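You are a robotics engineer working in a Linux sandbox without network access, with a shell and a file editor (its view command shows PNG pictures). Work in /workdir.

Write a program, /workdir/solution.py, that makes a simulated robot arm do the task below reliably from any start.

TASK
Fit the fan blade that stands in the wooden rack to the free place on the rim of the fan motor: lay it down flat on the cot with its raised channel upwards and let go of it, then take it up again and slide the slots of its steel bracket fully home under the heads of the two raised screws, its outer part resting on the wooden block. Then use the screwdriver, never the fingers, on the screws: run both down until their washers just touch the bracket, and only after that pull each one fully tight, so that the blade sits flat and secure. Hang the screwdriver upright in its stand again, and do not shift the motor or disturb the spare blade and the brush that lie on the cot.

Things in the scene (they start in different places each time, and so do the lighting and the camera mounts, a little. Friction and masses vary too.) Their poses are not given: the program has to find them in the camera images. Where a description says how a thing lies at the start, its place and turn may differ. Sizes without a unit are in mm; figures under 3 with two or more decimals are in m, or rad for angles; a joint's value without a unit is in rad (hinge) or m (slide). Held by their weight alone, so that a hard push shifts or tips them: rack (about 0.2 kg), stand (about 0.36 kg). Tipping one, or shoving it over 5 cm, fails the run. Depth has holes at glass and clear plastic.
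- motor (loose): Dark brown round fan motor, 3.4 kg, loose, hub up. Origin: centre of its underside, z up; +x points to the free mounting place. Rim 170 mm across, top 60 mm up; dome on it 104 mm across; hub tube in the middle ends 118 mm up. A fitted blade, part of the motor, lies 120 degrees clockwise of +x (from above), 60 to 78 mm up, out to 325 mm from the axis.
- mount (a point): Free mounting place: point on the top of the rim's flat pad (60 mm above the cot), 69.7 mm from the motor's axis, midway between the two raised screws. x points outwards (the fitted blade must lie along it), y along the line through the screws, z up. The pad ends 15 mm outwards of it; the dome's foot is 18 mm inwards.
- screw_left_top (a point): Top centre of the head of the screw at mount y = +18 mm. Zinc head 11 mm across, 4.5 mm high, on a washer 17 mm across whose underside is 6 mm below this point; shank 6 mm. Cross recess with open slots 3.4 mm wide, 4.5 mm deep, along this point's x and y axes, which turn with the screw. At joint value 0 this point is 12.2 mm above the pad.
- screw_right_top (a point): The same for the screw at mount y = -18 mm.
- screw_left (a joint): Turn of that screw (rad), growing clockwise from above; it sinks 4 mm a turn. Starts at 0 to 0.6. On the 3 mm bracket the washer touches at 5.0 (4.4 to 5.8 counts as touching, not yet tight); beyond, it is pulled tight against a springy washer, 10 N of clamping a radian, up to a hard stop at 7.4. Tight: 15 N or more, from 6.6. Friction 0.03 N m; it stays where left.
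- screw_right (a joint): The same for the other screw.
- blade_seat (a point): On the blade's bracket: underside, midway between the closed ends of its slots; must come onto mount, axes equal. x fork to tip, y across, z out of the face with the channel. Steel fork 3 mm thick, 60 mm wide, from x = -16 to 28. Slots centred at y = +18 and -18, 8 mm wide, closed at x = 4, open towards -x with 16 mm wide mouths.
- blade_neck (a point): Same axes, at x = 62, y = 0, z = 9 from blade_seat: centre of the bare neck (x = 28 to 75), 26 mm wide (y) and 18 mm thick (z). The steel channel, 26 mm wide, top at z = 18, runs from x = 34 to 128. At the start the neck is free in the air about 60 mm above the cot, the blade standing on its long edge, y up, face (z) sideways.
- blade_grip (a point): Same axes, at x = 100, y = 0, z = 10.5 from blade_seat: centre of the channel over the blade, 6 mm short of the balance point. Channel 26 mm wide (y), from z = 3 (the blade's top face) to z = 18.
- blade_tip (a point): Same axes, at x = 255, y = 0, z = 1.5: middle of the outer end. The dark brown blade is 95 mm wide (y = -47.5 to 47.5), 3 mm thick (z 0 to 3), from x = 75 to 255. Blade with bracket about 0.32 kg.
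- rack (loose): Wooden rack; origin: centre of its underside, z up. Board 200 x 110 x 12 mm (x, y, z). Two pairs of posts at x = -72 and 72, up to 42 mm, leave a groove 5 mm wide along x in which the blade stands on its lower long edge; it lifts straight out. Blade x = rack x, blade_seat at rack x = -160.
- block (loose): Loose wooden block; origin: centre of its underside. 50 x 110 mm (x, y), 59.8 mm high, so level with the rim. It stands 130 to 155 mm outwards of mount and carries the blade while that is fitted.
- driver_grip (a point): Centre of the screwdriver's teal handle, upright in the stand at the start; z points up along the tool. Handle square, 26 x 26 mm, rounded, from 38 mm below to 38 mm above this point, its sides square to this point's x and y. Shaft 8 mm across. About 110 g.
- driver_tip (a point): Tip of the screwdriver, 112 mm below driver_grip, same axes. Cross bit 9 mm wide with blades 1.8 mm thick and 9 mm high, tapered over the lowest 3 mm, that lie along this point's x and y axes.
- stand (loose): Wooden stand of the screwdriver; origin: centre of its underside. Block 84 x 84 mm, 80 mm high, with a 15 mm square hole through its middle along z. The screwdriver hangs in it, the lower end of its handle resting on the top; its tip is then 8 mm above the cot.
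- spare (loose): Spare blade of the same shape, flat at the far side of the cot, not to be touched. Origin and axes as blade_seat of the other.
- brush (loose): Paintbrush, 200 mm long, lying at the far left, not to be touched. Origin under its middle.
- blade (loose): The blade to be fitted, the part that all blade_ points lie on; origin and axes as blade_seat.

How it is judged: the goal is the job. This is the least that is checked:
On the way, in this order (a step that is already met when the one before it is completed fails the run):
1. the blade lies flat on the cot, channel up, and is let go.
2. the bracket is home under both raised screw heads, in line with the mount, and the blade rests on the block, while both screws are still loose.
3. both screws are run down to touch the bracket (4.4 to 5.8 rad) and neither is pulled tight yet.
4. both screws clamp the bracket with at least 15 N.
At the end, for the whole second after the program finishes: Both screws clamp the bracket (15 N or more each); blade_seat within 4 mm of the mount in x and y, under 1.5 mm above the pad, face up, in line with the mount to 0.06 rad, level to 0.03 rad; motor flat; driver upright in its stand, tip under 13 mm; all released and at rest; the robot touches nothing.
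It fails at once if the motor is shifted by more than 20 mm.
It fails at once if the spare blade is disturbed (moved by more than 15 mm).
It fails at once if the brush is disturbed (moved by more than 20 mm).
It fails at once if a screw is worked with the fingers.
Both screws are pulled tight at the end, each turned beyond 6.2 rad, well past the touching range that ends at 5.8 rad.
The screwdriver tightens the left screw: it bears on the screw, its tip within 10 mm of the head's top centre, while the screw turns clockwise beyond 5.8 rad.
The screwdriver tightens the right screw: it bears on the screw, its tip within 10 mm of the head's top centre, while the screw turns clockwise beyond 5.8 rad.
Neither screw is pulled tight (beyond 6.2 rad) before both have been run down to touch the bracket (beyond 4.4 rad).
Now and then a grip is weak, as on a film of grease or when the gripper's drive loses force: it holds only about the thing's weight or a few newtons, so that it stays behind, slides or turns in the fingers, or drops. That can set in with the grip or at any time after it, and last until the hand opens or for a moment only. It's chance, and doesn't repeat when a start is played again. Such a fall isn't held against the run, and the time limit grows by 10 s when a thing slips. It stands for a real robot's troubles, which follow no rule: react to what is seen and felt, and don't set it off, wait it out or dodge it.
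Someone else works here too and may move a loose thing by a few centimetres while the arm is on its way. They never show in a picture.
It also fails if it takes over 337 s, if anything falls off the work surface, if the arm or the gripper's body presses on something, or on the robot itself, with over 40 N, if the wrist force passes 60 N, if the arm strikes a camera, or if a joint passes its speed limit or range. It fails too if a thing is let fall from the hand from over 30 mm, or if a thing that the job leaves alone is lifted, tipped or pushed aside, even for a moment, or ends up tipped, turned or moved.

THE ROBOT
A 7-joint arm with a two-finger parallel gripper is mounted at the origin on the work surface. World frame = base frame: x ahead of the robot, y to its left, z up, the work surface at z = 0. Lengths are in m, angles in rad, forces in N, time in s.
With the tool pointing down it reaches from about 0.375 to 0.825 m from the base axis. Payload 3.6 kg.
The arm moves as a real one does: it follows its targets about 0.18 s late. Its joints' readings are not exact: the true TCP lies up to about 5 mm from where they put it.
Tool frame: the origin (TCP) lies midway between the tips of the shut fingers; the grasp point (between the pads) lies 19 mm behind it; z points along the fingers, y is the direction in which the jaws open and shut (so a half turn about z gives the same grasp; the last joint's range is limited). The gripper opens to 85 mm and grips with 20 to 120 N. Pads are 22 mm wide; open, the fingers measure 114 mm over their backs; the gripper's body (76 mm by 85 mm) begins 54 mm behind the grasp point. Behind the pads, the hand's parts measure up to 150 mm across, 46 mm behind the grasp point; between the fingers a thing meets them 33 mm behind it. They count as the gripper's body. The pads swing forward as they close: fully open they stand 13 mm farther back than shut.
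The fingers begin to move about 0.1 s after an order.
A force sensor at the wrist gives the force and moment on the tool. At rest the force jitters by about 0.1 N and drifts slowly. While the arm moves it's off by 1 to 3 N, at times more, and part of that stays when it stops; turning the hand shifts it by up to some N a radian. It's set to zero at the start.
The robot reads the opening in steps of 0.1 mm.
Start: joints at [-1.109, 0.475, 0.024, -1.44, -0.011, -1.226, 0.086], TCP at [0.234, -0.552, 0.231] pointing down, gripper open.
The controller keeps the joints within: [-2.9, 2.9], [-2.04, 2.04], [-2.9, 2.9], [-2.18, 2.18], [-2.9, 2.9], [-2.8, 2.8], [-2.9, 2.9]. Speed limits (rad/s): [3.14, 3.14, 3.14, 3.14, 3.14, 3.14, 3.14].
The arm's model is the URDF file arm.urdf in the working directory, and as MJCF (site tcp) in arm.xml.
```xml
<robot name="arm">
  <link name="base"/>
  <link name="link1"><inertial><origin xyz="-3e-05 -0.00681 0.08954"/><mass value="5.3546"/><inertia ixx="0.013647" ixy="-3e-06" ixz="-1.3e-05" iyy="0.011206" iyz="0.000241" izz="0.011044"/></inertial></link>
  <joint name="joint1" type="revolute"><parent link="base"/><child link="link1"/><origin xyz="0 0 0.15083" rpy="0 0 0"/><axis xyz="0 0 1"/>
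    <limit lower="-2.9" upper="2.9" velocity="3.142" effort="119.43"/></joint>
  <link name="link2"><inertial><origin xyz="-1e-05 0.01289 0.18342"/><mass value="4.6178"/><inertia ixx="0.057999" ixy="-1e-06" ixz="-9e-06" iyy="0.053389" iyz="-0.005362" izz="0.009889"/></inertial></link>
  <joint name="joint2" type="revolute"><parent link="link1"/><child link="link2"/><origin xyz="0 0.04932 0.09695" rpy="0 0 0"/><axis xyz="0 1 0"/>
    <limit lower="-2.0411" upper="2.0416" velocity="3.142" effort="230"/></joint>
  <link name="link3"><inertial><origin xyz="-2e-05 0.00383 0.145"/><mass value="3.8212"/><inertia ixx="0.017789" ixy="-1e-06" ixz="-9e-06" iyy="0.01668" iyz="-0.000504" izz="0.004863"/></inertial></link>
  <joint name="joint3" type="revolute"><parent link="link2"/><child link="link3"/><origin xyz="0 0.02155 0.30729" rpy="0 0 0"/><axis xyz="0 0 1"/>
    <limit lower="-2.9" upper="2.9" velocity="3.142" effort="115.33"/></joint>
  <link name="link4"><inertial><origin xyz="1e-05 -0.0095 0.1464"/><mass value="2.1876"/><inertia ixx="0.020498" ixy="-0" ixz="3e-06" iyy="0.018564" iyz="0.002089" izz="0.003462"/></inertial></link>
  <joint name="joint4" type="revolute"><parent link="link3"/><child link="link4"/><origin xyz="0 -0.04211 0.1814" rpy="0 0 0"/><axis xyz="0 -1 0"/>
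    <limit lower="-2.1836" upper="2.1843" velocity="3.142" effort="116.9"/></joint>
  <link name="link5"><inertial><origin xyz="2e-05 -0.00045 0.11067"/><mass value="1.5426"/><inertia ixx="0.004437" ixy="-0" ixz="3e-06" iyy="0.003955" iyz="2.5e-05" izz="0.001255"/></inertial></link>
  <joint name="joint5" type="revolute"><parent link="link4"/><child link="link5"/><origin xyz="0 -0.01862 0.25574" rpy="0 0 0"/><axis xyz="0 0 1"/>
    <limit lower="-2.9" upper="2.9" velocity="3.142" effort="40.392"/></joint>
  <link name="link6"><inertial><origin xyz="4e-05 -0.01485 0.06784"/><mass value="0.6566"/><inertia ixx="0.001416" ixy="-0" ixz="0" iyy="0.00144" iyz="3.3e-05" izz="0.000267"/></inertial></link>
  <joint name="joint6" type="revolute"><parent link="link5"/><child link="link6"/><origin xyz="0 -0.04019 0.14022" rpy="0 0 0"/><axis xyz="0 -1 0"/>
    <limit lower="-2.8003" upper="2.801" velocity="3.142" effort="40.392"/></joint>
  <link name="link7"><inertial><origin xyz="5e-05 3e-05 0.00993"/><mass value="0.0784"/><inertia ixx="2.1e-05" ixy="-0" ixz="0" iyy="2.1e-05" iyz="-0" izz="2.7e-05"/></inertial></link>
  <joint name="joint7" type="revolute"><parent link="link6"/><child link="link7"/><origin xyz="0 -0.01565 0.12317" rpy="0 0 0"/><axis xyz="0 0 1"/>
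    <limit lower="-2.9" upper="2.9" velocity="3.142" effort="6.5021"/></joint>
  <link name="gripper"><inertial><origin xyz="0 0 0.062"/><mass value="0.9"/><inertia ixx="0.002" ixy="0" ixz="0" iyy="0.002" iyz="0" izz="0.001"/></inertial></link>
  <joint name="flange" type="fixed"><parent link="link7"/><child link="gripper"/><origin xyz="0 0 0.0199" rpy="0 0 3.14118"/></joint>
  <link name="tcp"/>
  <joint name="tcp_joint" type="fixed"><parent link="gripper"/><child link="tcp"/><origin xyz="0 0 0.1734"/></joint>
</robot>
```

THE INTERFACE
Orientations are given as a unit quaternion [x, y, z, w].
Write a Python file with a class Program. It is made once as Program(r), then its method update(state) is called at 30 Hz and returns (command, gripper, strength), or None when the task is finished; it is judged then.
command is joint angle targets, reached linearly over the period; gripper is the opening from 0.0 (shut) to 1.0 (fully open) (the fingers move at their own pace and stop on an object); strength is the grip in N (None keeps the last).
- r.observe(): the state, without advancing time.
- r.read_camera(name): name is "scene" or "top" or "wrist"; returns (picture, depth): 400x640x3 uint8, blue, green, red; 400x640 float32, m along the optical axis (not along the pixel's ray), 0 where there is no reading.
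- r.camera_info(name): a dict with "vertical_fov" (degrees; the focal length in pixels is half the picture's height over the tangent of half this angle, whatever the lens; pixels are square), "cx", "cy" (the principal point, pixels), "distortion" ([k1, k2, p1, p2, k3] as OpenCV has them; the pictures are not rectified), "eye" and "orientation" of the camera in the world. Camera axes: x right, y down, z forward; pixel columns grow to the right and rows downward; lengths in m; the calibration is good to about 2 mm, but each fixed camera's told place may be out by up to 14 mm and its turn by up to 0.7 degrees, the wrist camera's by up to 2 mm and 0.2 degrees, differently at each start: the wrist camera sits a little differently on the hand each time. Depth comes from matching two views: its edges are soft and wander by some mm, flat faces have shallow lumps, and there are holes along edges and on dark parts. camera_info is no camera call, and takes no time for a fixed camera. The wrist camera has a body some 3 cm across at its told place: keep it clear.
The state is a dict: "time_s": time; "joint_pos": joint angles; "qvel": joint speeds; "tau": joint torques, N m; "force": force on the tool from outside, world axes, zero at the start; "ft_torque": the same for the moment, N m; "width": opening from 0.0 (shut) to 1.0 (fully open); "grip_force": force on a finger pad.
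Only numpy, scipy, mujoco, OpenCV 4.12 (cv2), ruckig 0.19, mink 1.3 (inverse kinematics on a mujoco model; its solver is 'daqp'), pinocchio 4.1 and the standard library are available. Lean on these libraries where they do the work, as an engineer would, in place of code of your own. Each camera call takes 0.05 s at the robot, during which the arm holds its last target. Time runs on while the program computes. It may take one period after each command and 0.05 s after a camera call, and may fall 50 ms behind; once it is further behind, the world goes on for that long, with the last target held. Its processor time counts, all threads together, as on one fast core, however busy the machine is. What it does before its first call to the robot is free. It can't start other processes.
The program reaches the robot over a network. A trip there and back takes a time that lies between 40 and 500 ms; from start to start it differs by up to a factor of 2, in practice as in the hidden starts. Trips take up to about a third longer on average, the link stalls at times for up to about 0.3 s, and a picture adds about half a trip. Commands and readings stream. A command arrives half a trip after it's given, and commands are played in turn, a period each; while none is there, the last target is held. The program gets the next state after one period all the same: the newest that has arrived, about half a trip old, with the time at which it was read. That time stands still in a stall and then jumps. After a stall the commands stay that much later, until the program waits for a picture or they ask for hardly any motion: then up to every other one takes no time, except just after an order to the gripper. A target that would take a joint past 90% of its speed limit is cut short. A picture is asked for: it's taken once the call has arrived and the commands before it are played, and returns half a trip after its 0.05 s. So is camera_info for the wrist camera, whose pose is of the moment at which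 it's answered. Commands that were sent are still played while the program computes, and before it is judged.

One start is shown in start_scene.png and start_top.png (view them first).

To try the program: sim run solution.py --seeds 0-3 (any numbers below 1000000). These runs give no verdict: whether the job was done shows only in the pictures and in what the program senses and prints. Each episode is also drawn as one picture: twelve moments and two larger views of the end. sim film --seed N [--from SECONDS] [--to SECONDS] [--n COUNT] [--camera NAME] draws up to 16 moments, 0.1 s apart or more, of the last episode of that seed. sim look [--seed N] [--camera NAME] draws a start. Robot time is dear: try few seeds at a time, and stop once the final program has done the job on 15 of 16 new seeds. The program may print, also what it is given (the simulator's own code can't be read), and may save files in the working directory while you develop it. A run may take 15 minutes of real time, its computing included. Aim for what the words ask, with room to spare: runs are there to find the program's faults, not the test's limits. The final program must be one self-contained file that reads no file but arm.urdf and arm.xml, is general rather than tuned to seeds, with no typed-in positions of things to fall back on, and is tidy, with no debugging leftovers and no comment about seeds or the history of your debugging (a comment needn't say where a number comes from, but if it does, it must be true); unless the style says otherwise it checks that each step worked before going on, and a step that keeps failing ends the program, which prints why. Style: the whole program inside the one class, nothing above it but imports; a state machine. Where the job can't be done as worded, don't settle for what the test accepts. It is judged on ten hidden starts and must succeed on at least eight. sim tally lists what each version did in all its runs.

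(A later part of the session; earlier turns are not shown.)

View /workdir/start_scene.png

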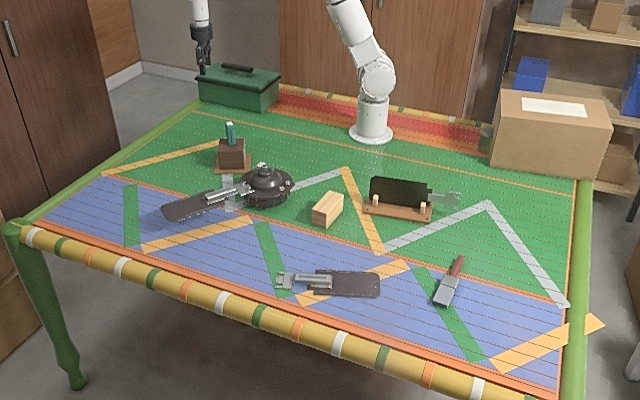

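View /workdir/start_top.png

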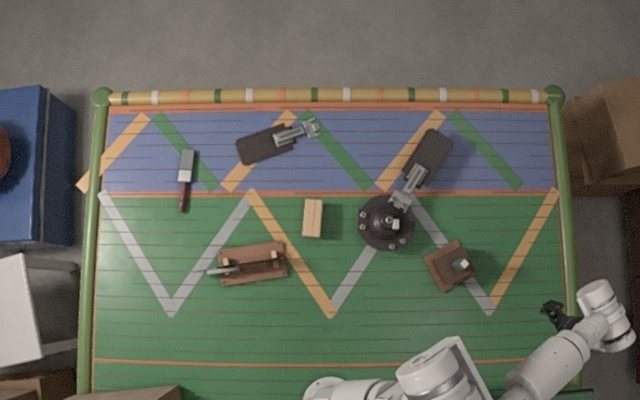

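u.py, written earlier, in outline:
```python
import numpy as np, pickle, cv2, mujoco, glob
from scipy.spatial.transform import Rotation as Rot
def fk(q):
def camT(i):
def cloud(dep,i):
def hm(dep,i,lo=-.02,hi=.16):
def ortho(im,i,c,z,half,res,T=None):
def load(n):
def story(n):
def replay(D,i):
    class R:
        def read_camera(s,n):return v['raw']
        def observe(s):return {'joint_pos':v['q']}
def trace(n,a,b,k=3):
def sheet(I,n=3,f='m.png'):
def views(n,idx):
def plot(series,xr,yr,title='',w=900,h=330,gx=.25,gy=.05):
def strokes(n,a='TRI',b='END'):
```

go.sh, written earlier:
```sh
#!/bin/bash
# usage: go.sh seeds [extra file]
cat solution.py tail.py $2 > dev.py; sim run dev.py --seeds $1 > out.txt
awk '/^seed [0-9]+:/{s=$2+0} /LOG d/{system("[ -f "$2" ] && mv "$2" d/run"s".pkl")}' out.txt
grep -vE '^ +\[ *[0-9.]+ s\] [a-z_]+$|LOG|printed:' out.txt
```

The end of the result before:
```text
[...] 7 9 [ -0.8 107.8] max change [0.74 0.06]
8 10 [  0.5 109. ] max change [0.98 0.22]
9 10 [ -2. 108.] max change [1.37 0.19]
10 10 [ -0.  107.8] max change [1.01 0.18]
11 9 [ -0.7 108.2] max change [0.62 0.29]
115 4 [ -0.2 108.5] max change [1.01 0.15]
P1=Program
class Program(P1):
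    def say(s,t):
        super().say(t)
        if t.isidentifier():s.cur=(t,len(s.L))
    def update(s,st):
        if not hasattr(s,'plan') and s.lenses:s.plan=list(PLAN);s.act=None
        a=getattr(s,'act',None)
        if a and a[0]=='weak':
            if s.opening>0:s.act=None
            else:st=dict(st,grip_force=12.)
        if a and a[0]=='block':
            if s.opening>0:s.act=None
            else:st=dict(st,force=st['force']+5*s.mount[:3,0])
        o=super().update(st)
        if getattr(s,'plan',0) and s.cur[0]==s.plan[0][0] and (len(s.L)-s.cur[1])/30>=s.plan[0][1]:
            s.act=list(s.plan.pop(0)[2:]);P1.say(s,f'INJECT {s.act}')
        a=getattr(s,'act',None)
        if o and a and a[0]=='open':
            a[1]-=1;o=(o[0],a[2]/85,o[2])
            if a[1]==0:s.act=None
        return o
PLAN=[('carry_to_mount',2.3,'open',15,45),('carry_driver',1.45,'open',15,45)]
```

```bash
cd /workdir; cp inj.py x2.py; echo "PLAN=[('carry_driver',1.45,'open',15,45)]" >> x2.py; ./go.sh 115 x2.py; python -c "
from u import *
story(115)" | grep -E 'find_driver_in|hang_driver'
```

```text
seed 115: ran (256.98 s, 3.99 s of it while the program computed)
  peaks (forces smoothed over 0.04 s; joint_speed as a share of its limit): {'wrist_N': 34.86, 'joint_speed': 0.82}
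    [ 70.2 s]   seat [-1.4509  0.1207  0.1616] -0.013 motor [584.6663 -91.3198]
    [ 84.7 s] INJECT ['open', 15, 45]
    [ 85.1 s] the screwdriver fell
    [153.6 s] screws at 0.01 and 0.55 rad
    [168.1 s] screws at 4.24 and 0.54 rad
    [179.9 s] screws at 5.04 and 0.55 rad
    [194.4 s] screws at 5.04 and 4.23 rad
    [206.2 s] screws at 5.04 and 5.04 rad
    [220.3 s] screws at 6.82 and 5.04 rad
    [234.4 s] screws at 6.82 and 6.85 rad
    [254.7 s]   seat [-1.7631 -0.0978  0.1215] -0.005 motor [584.2498 -90.9453]
    [254.7 s] done: blade fitted, screws at 6.83 and 6.85 rad, screwdriver in its stand
seed 115 drawn, picture: /workdir/pics/film_49_115.png
1 run
  82.8      find_driver_in_hand  [ -0.968    0.     108.5401] [ 0.     -0.0045  0.    ]
 109.4 hang_driver
 112.1      find_driver_in_hand  [-109.9355    0.       -7.882 ] [ 3.1416 -1.5696  3.1416]
 124.5      find_driver_in_hand  [-109.9821    0.       -8.0559] [ 3.1416 -1.5699  3.1416]
 143.4      find_driver_in_hand  [ -0.4653   0.     108.4489] [ 0.     -0.0007  0.    ]
 148.0      find_driver_in_hand  [ -0.0611   0.     108.7169] [0.     0.0018 0.    ]
 153.6      find_driver_in_hand  [ -0.3446   0.     108.7289] [ 0.     -0.0005  0.    ]
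 168.1      find_driver_in_hand  [ -0.5408   0.     108.5563] [ 0.     -0.0017  0.    ]
 179.9      find_driver_in_hand  [ -0.318    0.     108.7745] [ 0.     -0.0003  0.    ]
 194.4      find_driver_in_hand  [  0.1625   0.     108.7869] [0.     0.0041 0.    ]
 206.2      find_driver_in_hand  [ -0.1294   0.     108.7923] [0.    0.001 0.   ]
 220.3      find_driver_in_hand  [  0.0691   0.     108.9375] [0.     0.0023 0.    ]
 234.4      find_driver_in_hand  [ -0.1072   0.     108.9396] [0.     0.0015 0.    ]
 234.4 hang_driver
 238.6      find_driver_in_hand  [ -0.1083   0.     108.5304] [0.     0.0017 0.    ]
 244.2      find_driver_in_hand  [  0.2987   0.     108.5486] [0.     0.0047 0.    ]
```

```bash
cd /workdir; for r in 200-203 204-207 208-211 212-215; do sim run solution.py --seeds $r > fin_$r.txt 2>&1; grep -vE '^ +\[ *[0-9.]+ s\] [a-z_]+$|printed:|s\] screws at|drawn' fin_$r.txt; [ $(grep -c 'done:' fin_$r.txt) = 4 ] && ! grep -q stopped fin_$r.txt || break; done; sim tally | tail -1
```

```text
seed 200: ran (207.52 s, 4.05 s of it while the program computed)
  peaks (forces smoothed over 0.04 s; joint_speed as a share of its limit): {'wrist_N': 31.81, 'joint_speed': 0.79}
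    [205.5 s] done: blade fitted, screws at 6.72 and 6.80 rad, screwdriver in its stand
seed 201: ran (191.76 s, 3.49 s of it while the program computed)
  peaks (forces smoothed over 0.04 s; joint_speed as a share of its limit): {'wrist_N': 35.08, 'joint_speed': 0.81}
    [189.6 s] done: blade fitted, screws at 6.82 and 6.98 rad, screwdriver in its stand
seed 202: ran (194.71 s, 3.28 s of it while the program computed)
  peaks (forces smoothed over 0.04 s; joint_speed as a share of its limit): {'wrist_N': 36.75, 'joint_speed': 0.78}
    [168.6 s] the screwdriver slipped in the fingers
    [192.6 s] done: blade fitted, screws at 6.86 and 6.80 rad, screwdriver in its stand
seed 203: ran (212.77 s, 4.05 s of it while the program computed)
  peaks (forces smoothed over 0.04 s; joint_speed as a share of its limit): {'wrist_N': 32.09, 'joint_speed': 0.81}
    [210.7 s] done: blade fitted, screws at 6.82 and 6.87 rad, screwdriver in its stand
4 run
seed 204: ran (180.47 s, 3.23 s of it while the program computed)
  peaks (forces smoothed over 0.04 s; joint_speed as a share of its limit): {'wrist_N': 32.65, 'joint_speed': 0.83}
    [178.3 s] done: blade fitted, screws at 6.82 and 6.84 rad, screwdriver in its stand
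seed 205: ran (189.45 s, 3.68 s of it while the program computed)
  peaks (forces smoothed over 0.04 s; joint_speed as a share of its limit): {'wrist_N': 34.72, 'joint_speed': 0.83}
    [187.4 s] done: blade fitted, screws at 6.84 and 6.70 rad, screwdriver in its stand
seed 206: ran (181.05 s, 3.65 s of it while the program computed)
  peaks (forces smoothed over 0.04 s; joint_speed as a share of its limit): {'wrist_N': 31.8, 'joint_speed': 0.82}
    [179.1 s] done: blade fitted, screws at 6.84 and 6.92 rad, screwdriver in its stand
seed 207: ran (224.28 s, 4.4 s of it while the program computed)
  peaks (forces smoothed over 0.04 s; joint_speed as a share of its limit): {'wrist_N': 30.95, 'joint_speed': 0.82}
    [ 88.6 s] the screwdriver slipped in the fingers
    [222.3 s] done: blade fitted, screws at 6.81 and 6.76 rad, screwdriver in its stand
4 run
seed 208: ran (184.93 s, 3.62 s of it while the program computed)
  peaks (forces smoothed over 0.04 s; joint_speed as a share of its limit): {'wrist_N': 33.99, 'joint_speed': 0.86}
    [183.0 s] done: blade fitted, screws at 6.73 and 6.77 rad, screwdriver in its stand
seed 209: ran (182.81 s, 3.48 s of it while the program computed)
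  peaks (forces smoothed over 0.04 s; joint_speed as a share of its limit): {'wrist_N': 37.06, 'joint_speed': 0.83}
    [180.6 s] done: blade fitted, screws at 6.84 and 6.72 rad, screwdriver in its stand
seed 210: ran (194.84 s, 3.86 s of it while the program computed)
  peaks (forces smoothed over 0.04 s; joint_speed as a share of its limit): {'wrist_N': 35.82, 'joint_speed': 1.1}
    [ 25.1 s] the blade did not come out of the rack
    [192.9 s] done: blade fitted, screws at 6.88 and 6.77 rad, screwdriver in its stand
seed 211: ran (185.15 s, 3.3 s of it while the program computed)
  peaks (forces smoothed over 0.04 s; joint_speed as a share of its limit): {'wrist_N': 37.72, 'joint_speed': 0.85}
    [ 22.7 s] the blade did not come out of the rack
    [183.1 s] done: blade fitted, screws at 6.81 and 6.81 rad, screwdriver in its stand
4 run
seed 212: ran (193.69 s, 4.02 s of it while the program computed)
  peaks (forces smoothed over 0.04 s; joint_speed as a share of its limit): {'wrist_N': 38.19, 'joint_speed': 0.85}
    [191.7 s] done: blade fitted, screws at 6.81 and 6.91 rad, screwdriver in its stand
seed 213: ran (174.93 s, 3.62 s of it while the program computed)
  peaks (forces smoothed over 0.04 s; joint_speed as a share of its limit): {'wrist_N': 32.35, 'joint_speed': 0.8}
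    [172.9 s] done: blade fitted, screws at 6.88 and 6.71 rad, screwdriver in its stand
seed 214: ran (192.89 s, 3.93 s of it while the program computed)
  peaks (forces smoothed over 0.04 s; joint_speed as a share of its limit): {'wrist_N': 33.09, 'joint_speed': 0.84}
    [ 22.3 s] the blade did not come out of the rack
    [190.9 s] done: blade fitted, screws at 6.75 and 6.73 rad, screwdriver in its stand
seed 215: ran (200.07 s, 3.94 s of it while the program computed)
  peaks (forces smoothed over 0.04 s; joint_speed as a share of its limit): {'wrist_N': 35.0, 'joint_speed': 0.89}
    [197.9 s] done: blade fitted, screws at 6.84 and 6.75 rad, screwdriver in its stand
4 run
version 19, solution.py as it stands: 16 runs, on seeds 200-215; peak wrist force 38 N, highest fall 2 mm, largest shift of a thing to be left alone 1 mm
```

```bash
cd /workdir; python - <<'E'
import cv2,glob,numpy as np
for name,rg in(('endA',range(200,208)),('endB',range(208,216))):
    I=[]
    for s in rg:
        im=cv2.imread(sorted(glob.glob(f'pics/film_*_{s}.png'))[-1])[675:]
        I.append(cv2.putText(cv2.resize(im,None,fx=.8,fy=.8,interpolation=cv2.INTER_AREA),str(s),(5,45),0,1,(255,255,255),2))
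    cv2.imwrite(name+'.png',np.vstack([np.hstack(I[i:i+2]) for i in range(0,8,2)]))
E
grep -h -B3 -A3 'slipped' fin_*.txt; sim film --seed 202 --from 161 --to 169 --n 8 --camera wrist; sim film --seed 207 --from 82 --to 89 --n 8 --camera wrist
python - <<'E'
import cv2,glob,numpy as np
cv2.imwrite('/workdir/m.png',np.vstack([cv2.imread(glob.glob(f'/workdir/pics/part_*_{s}.png')[0]) for s in (202,207)]))
E
grep -niE 'seed|debug|pickle|open\(' solution.py; awk 'length>120' solution.py; grep -h 'screws at 5.* and 5' fin_*.txt | awk '{print $(NF-3); print $(NF-1)}' | sort | sed -n '1p;$p'
```

View /workdir/endA.png

View /workdir/endB.png

View /workdir/m.png

```text
    [153.3 s] inspect_screws
    [156.5 s] screws at 6.86 and 6.81 rad
    [156.5 s] hang_driver
    [168.6 s] the screwdriver slipped in the fingers
    [168.6 s] hang_driver
    [186.8 s] take_driver
    [188.3 s] check_fit
--
    [ 68.8 s] take_driver
    [ 79.6 s] carry_driver
    [ 87.8 s] inspect_screws
    [ 88.6 s] the screwdriver slipped in the fingers
    [ 88.6 s] hang_driver
    [107.3 s] take_driver
    [116.3 s] carry_driver
picture: /workdir/pics/part_17_202.png
picture: /workdir/pics/part_18_207.png
5.02
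5.05
```

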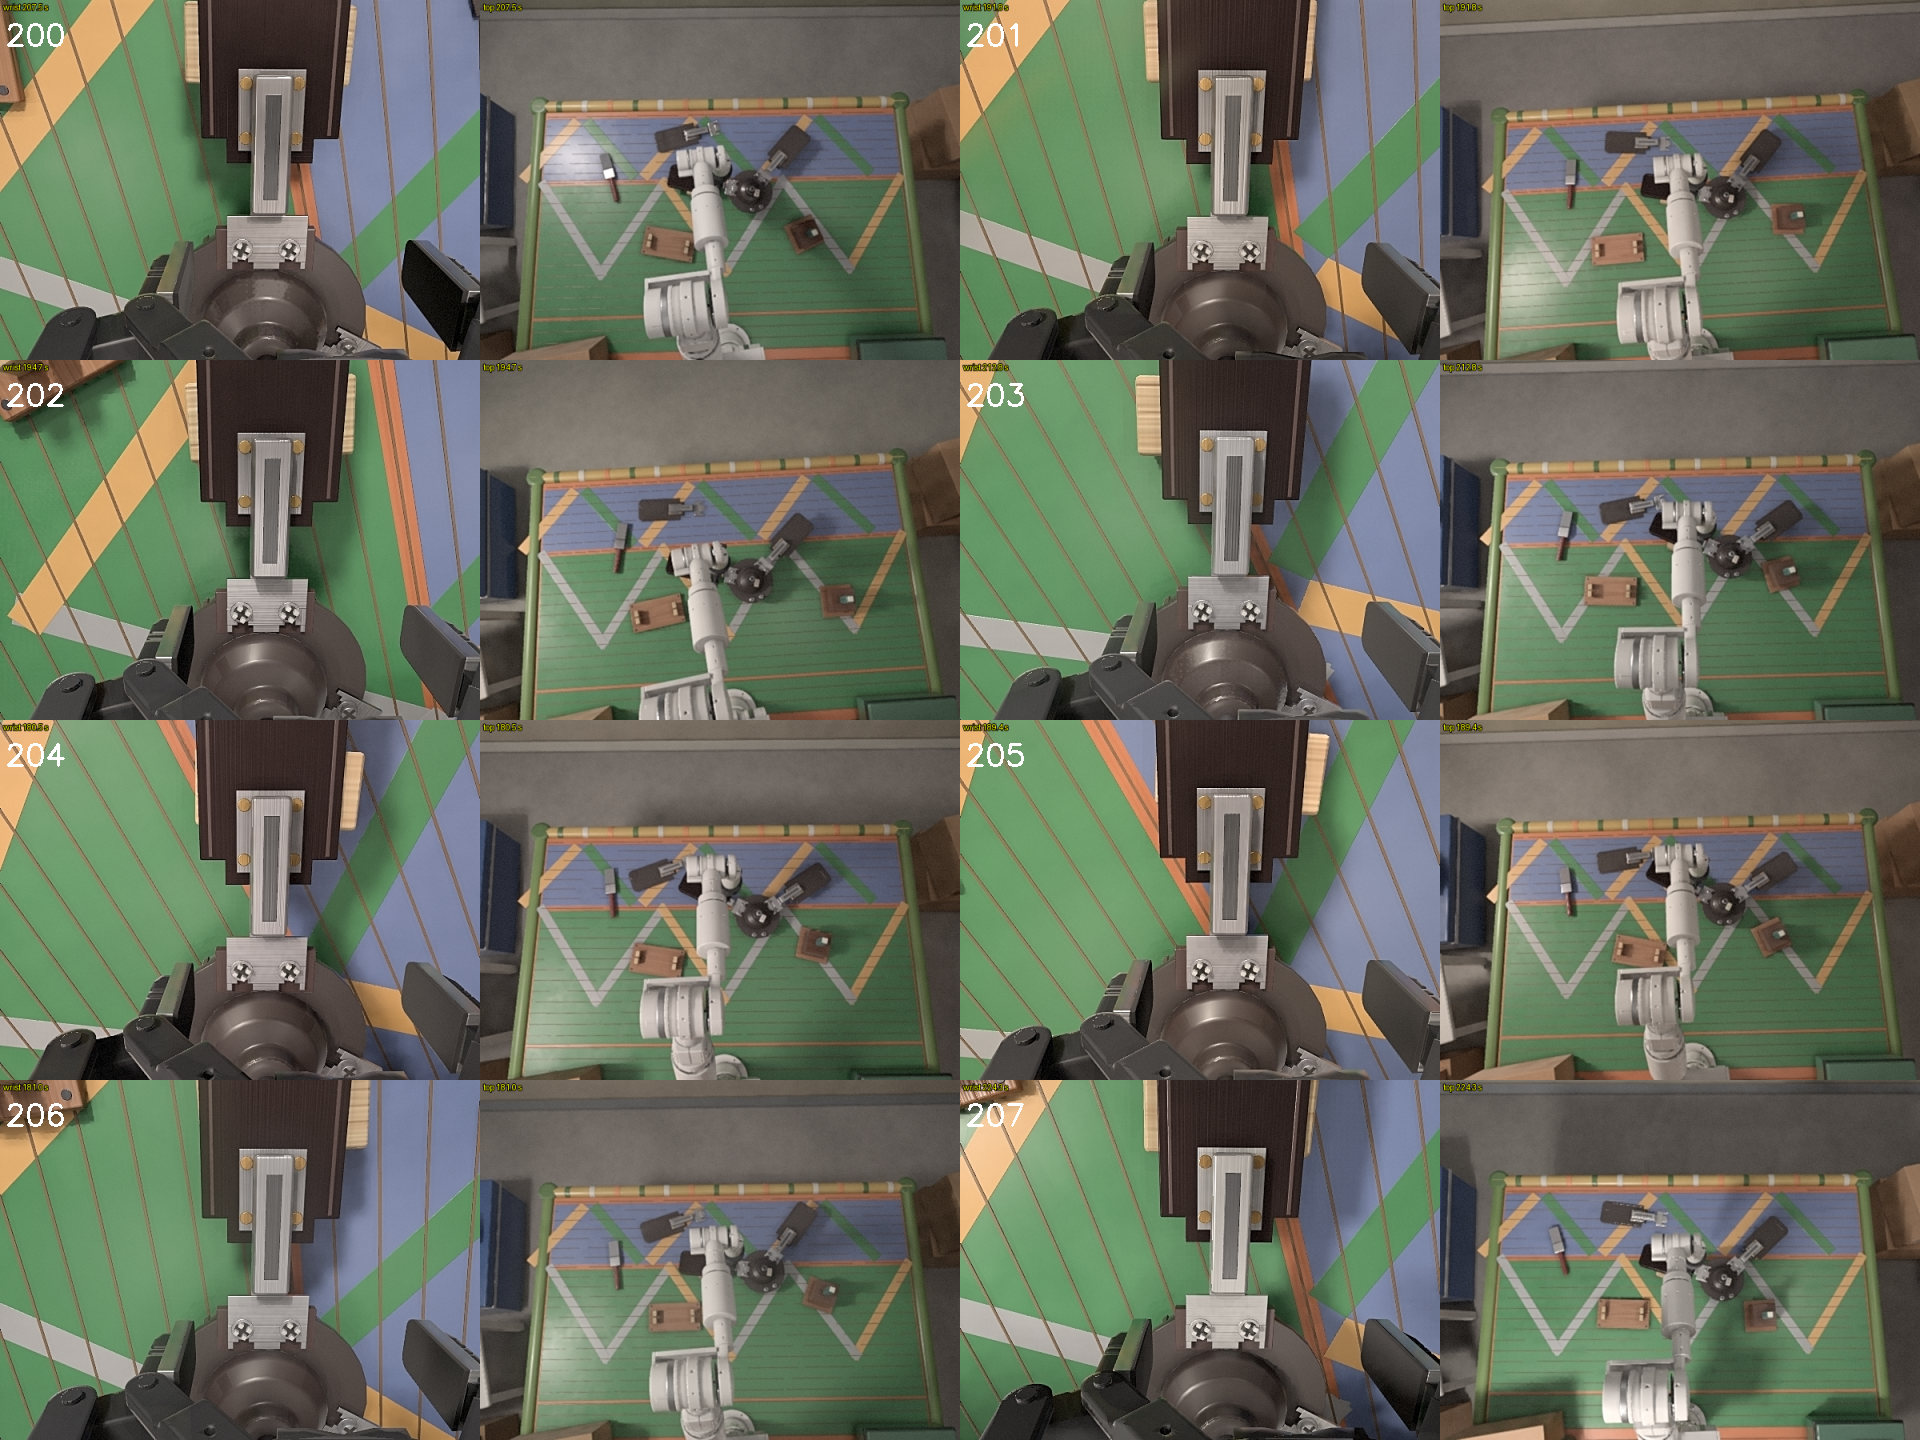

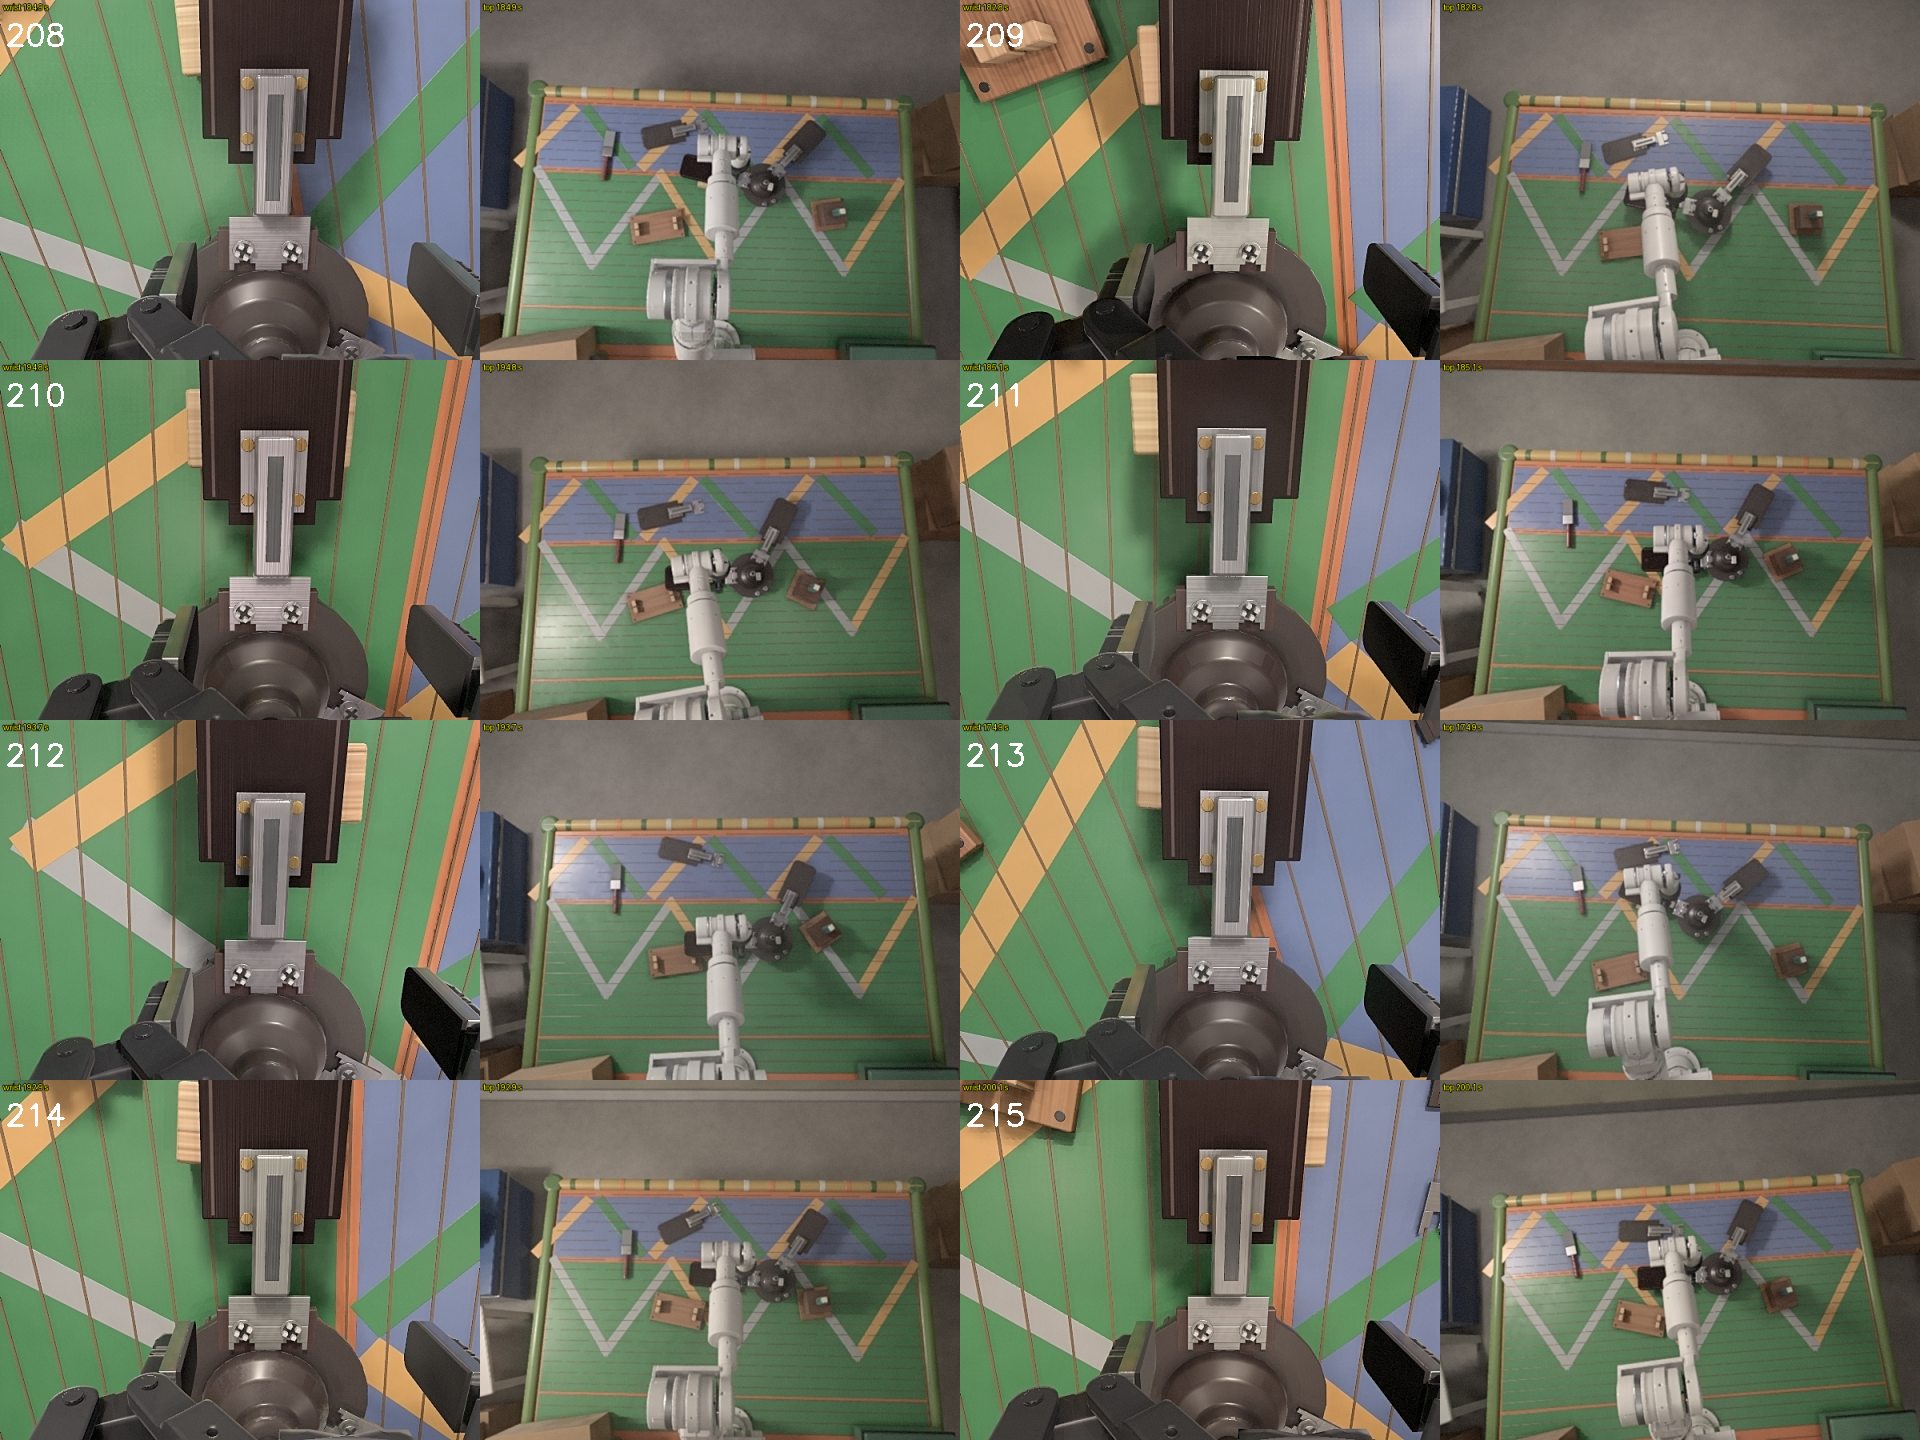

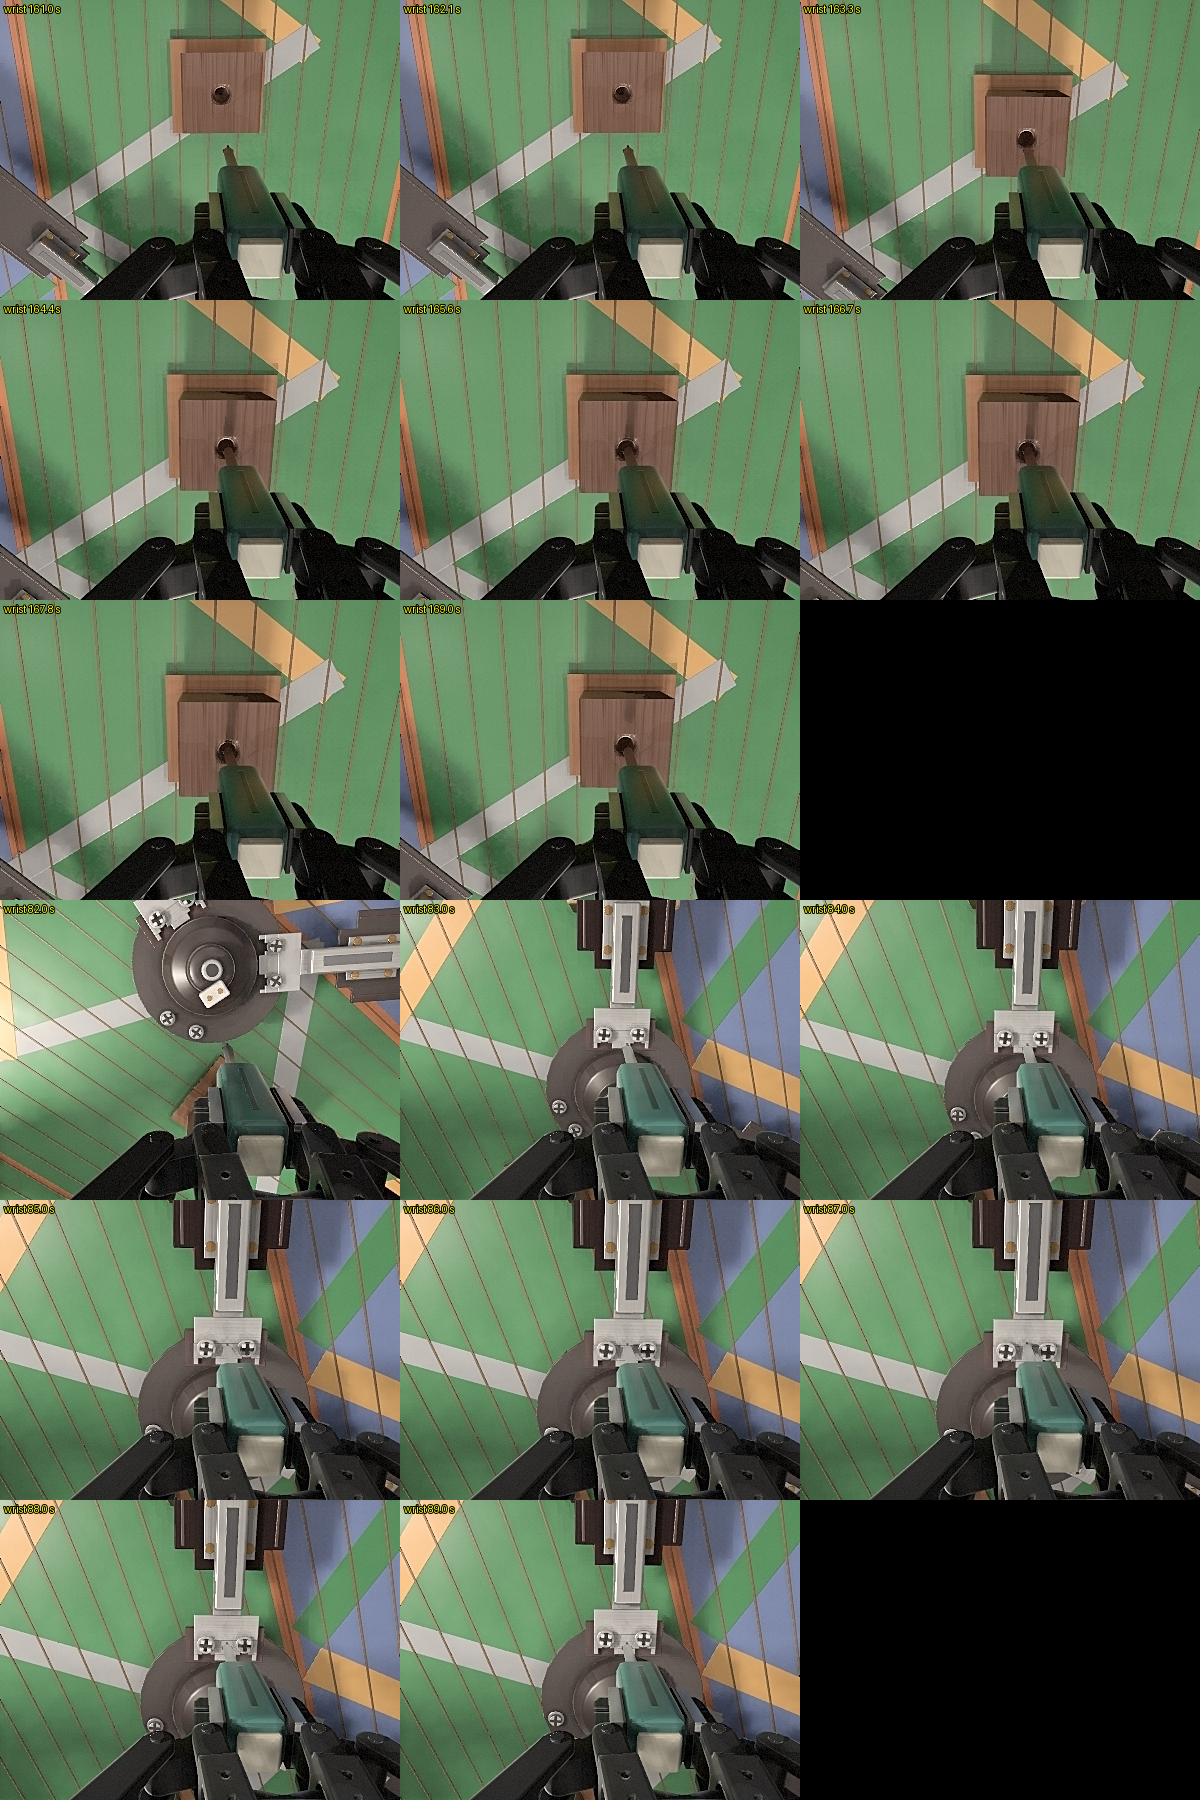

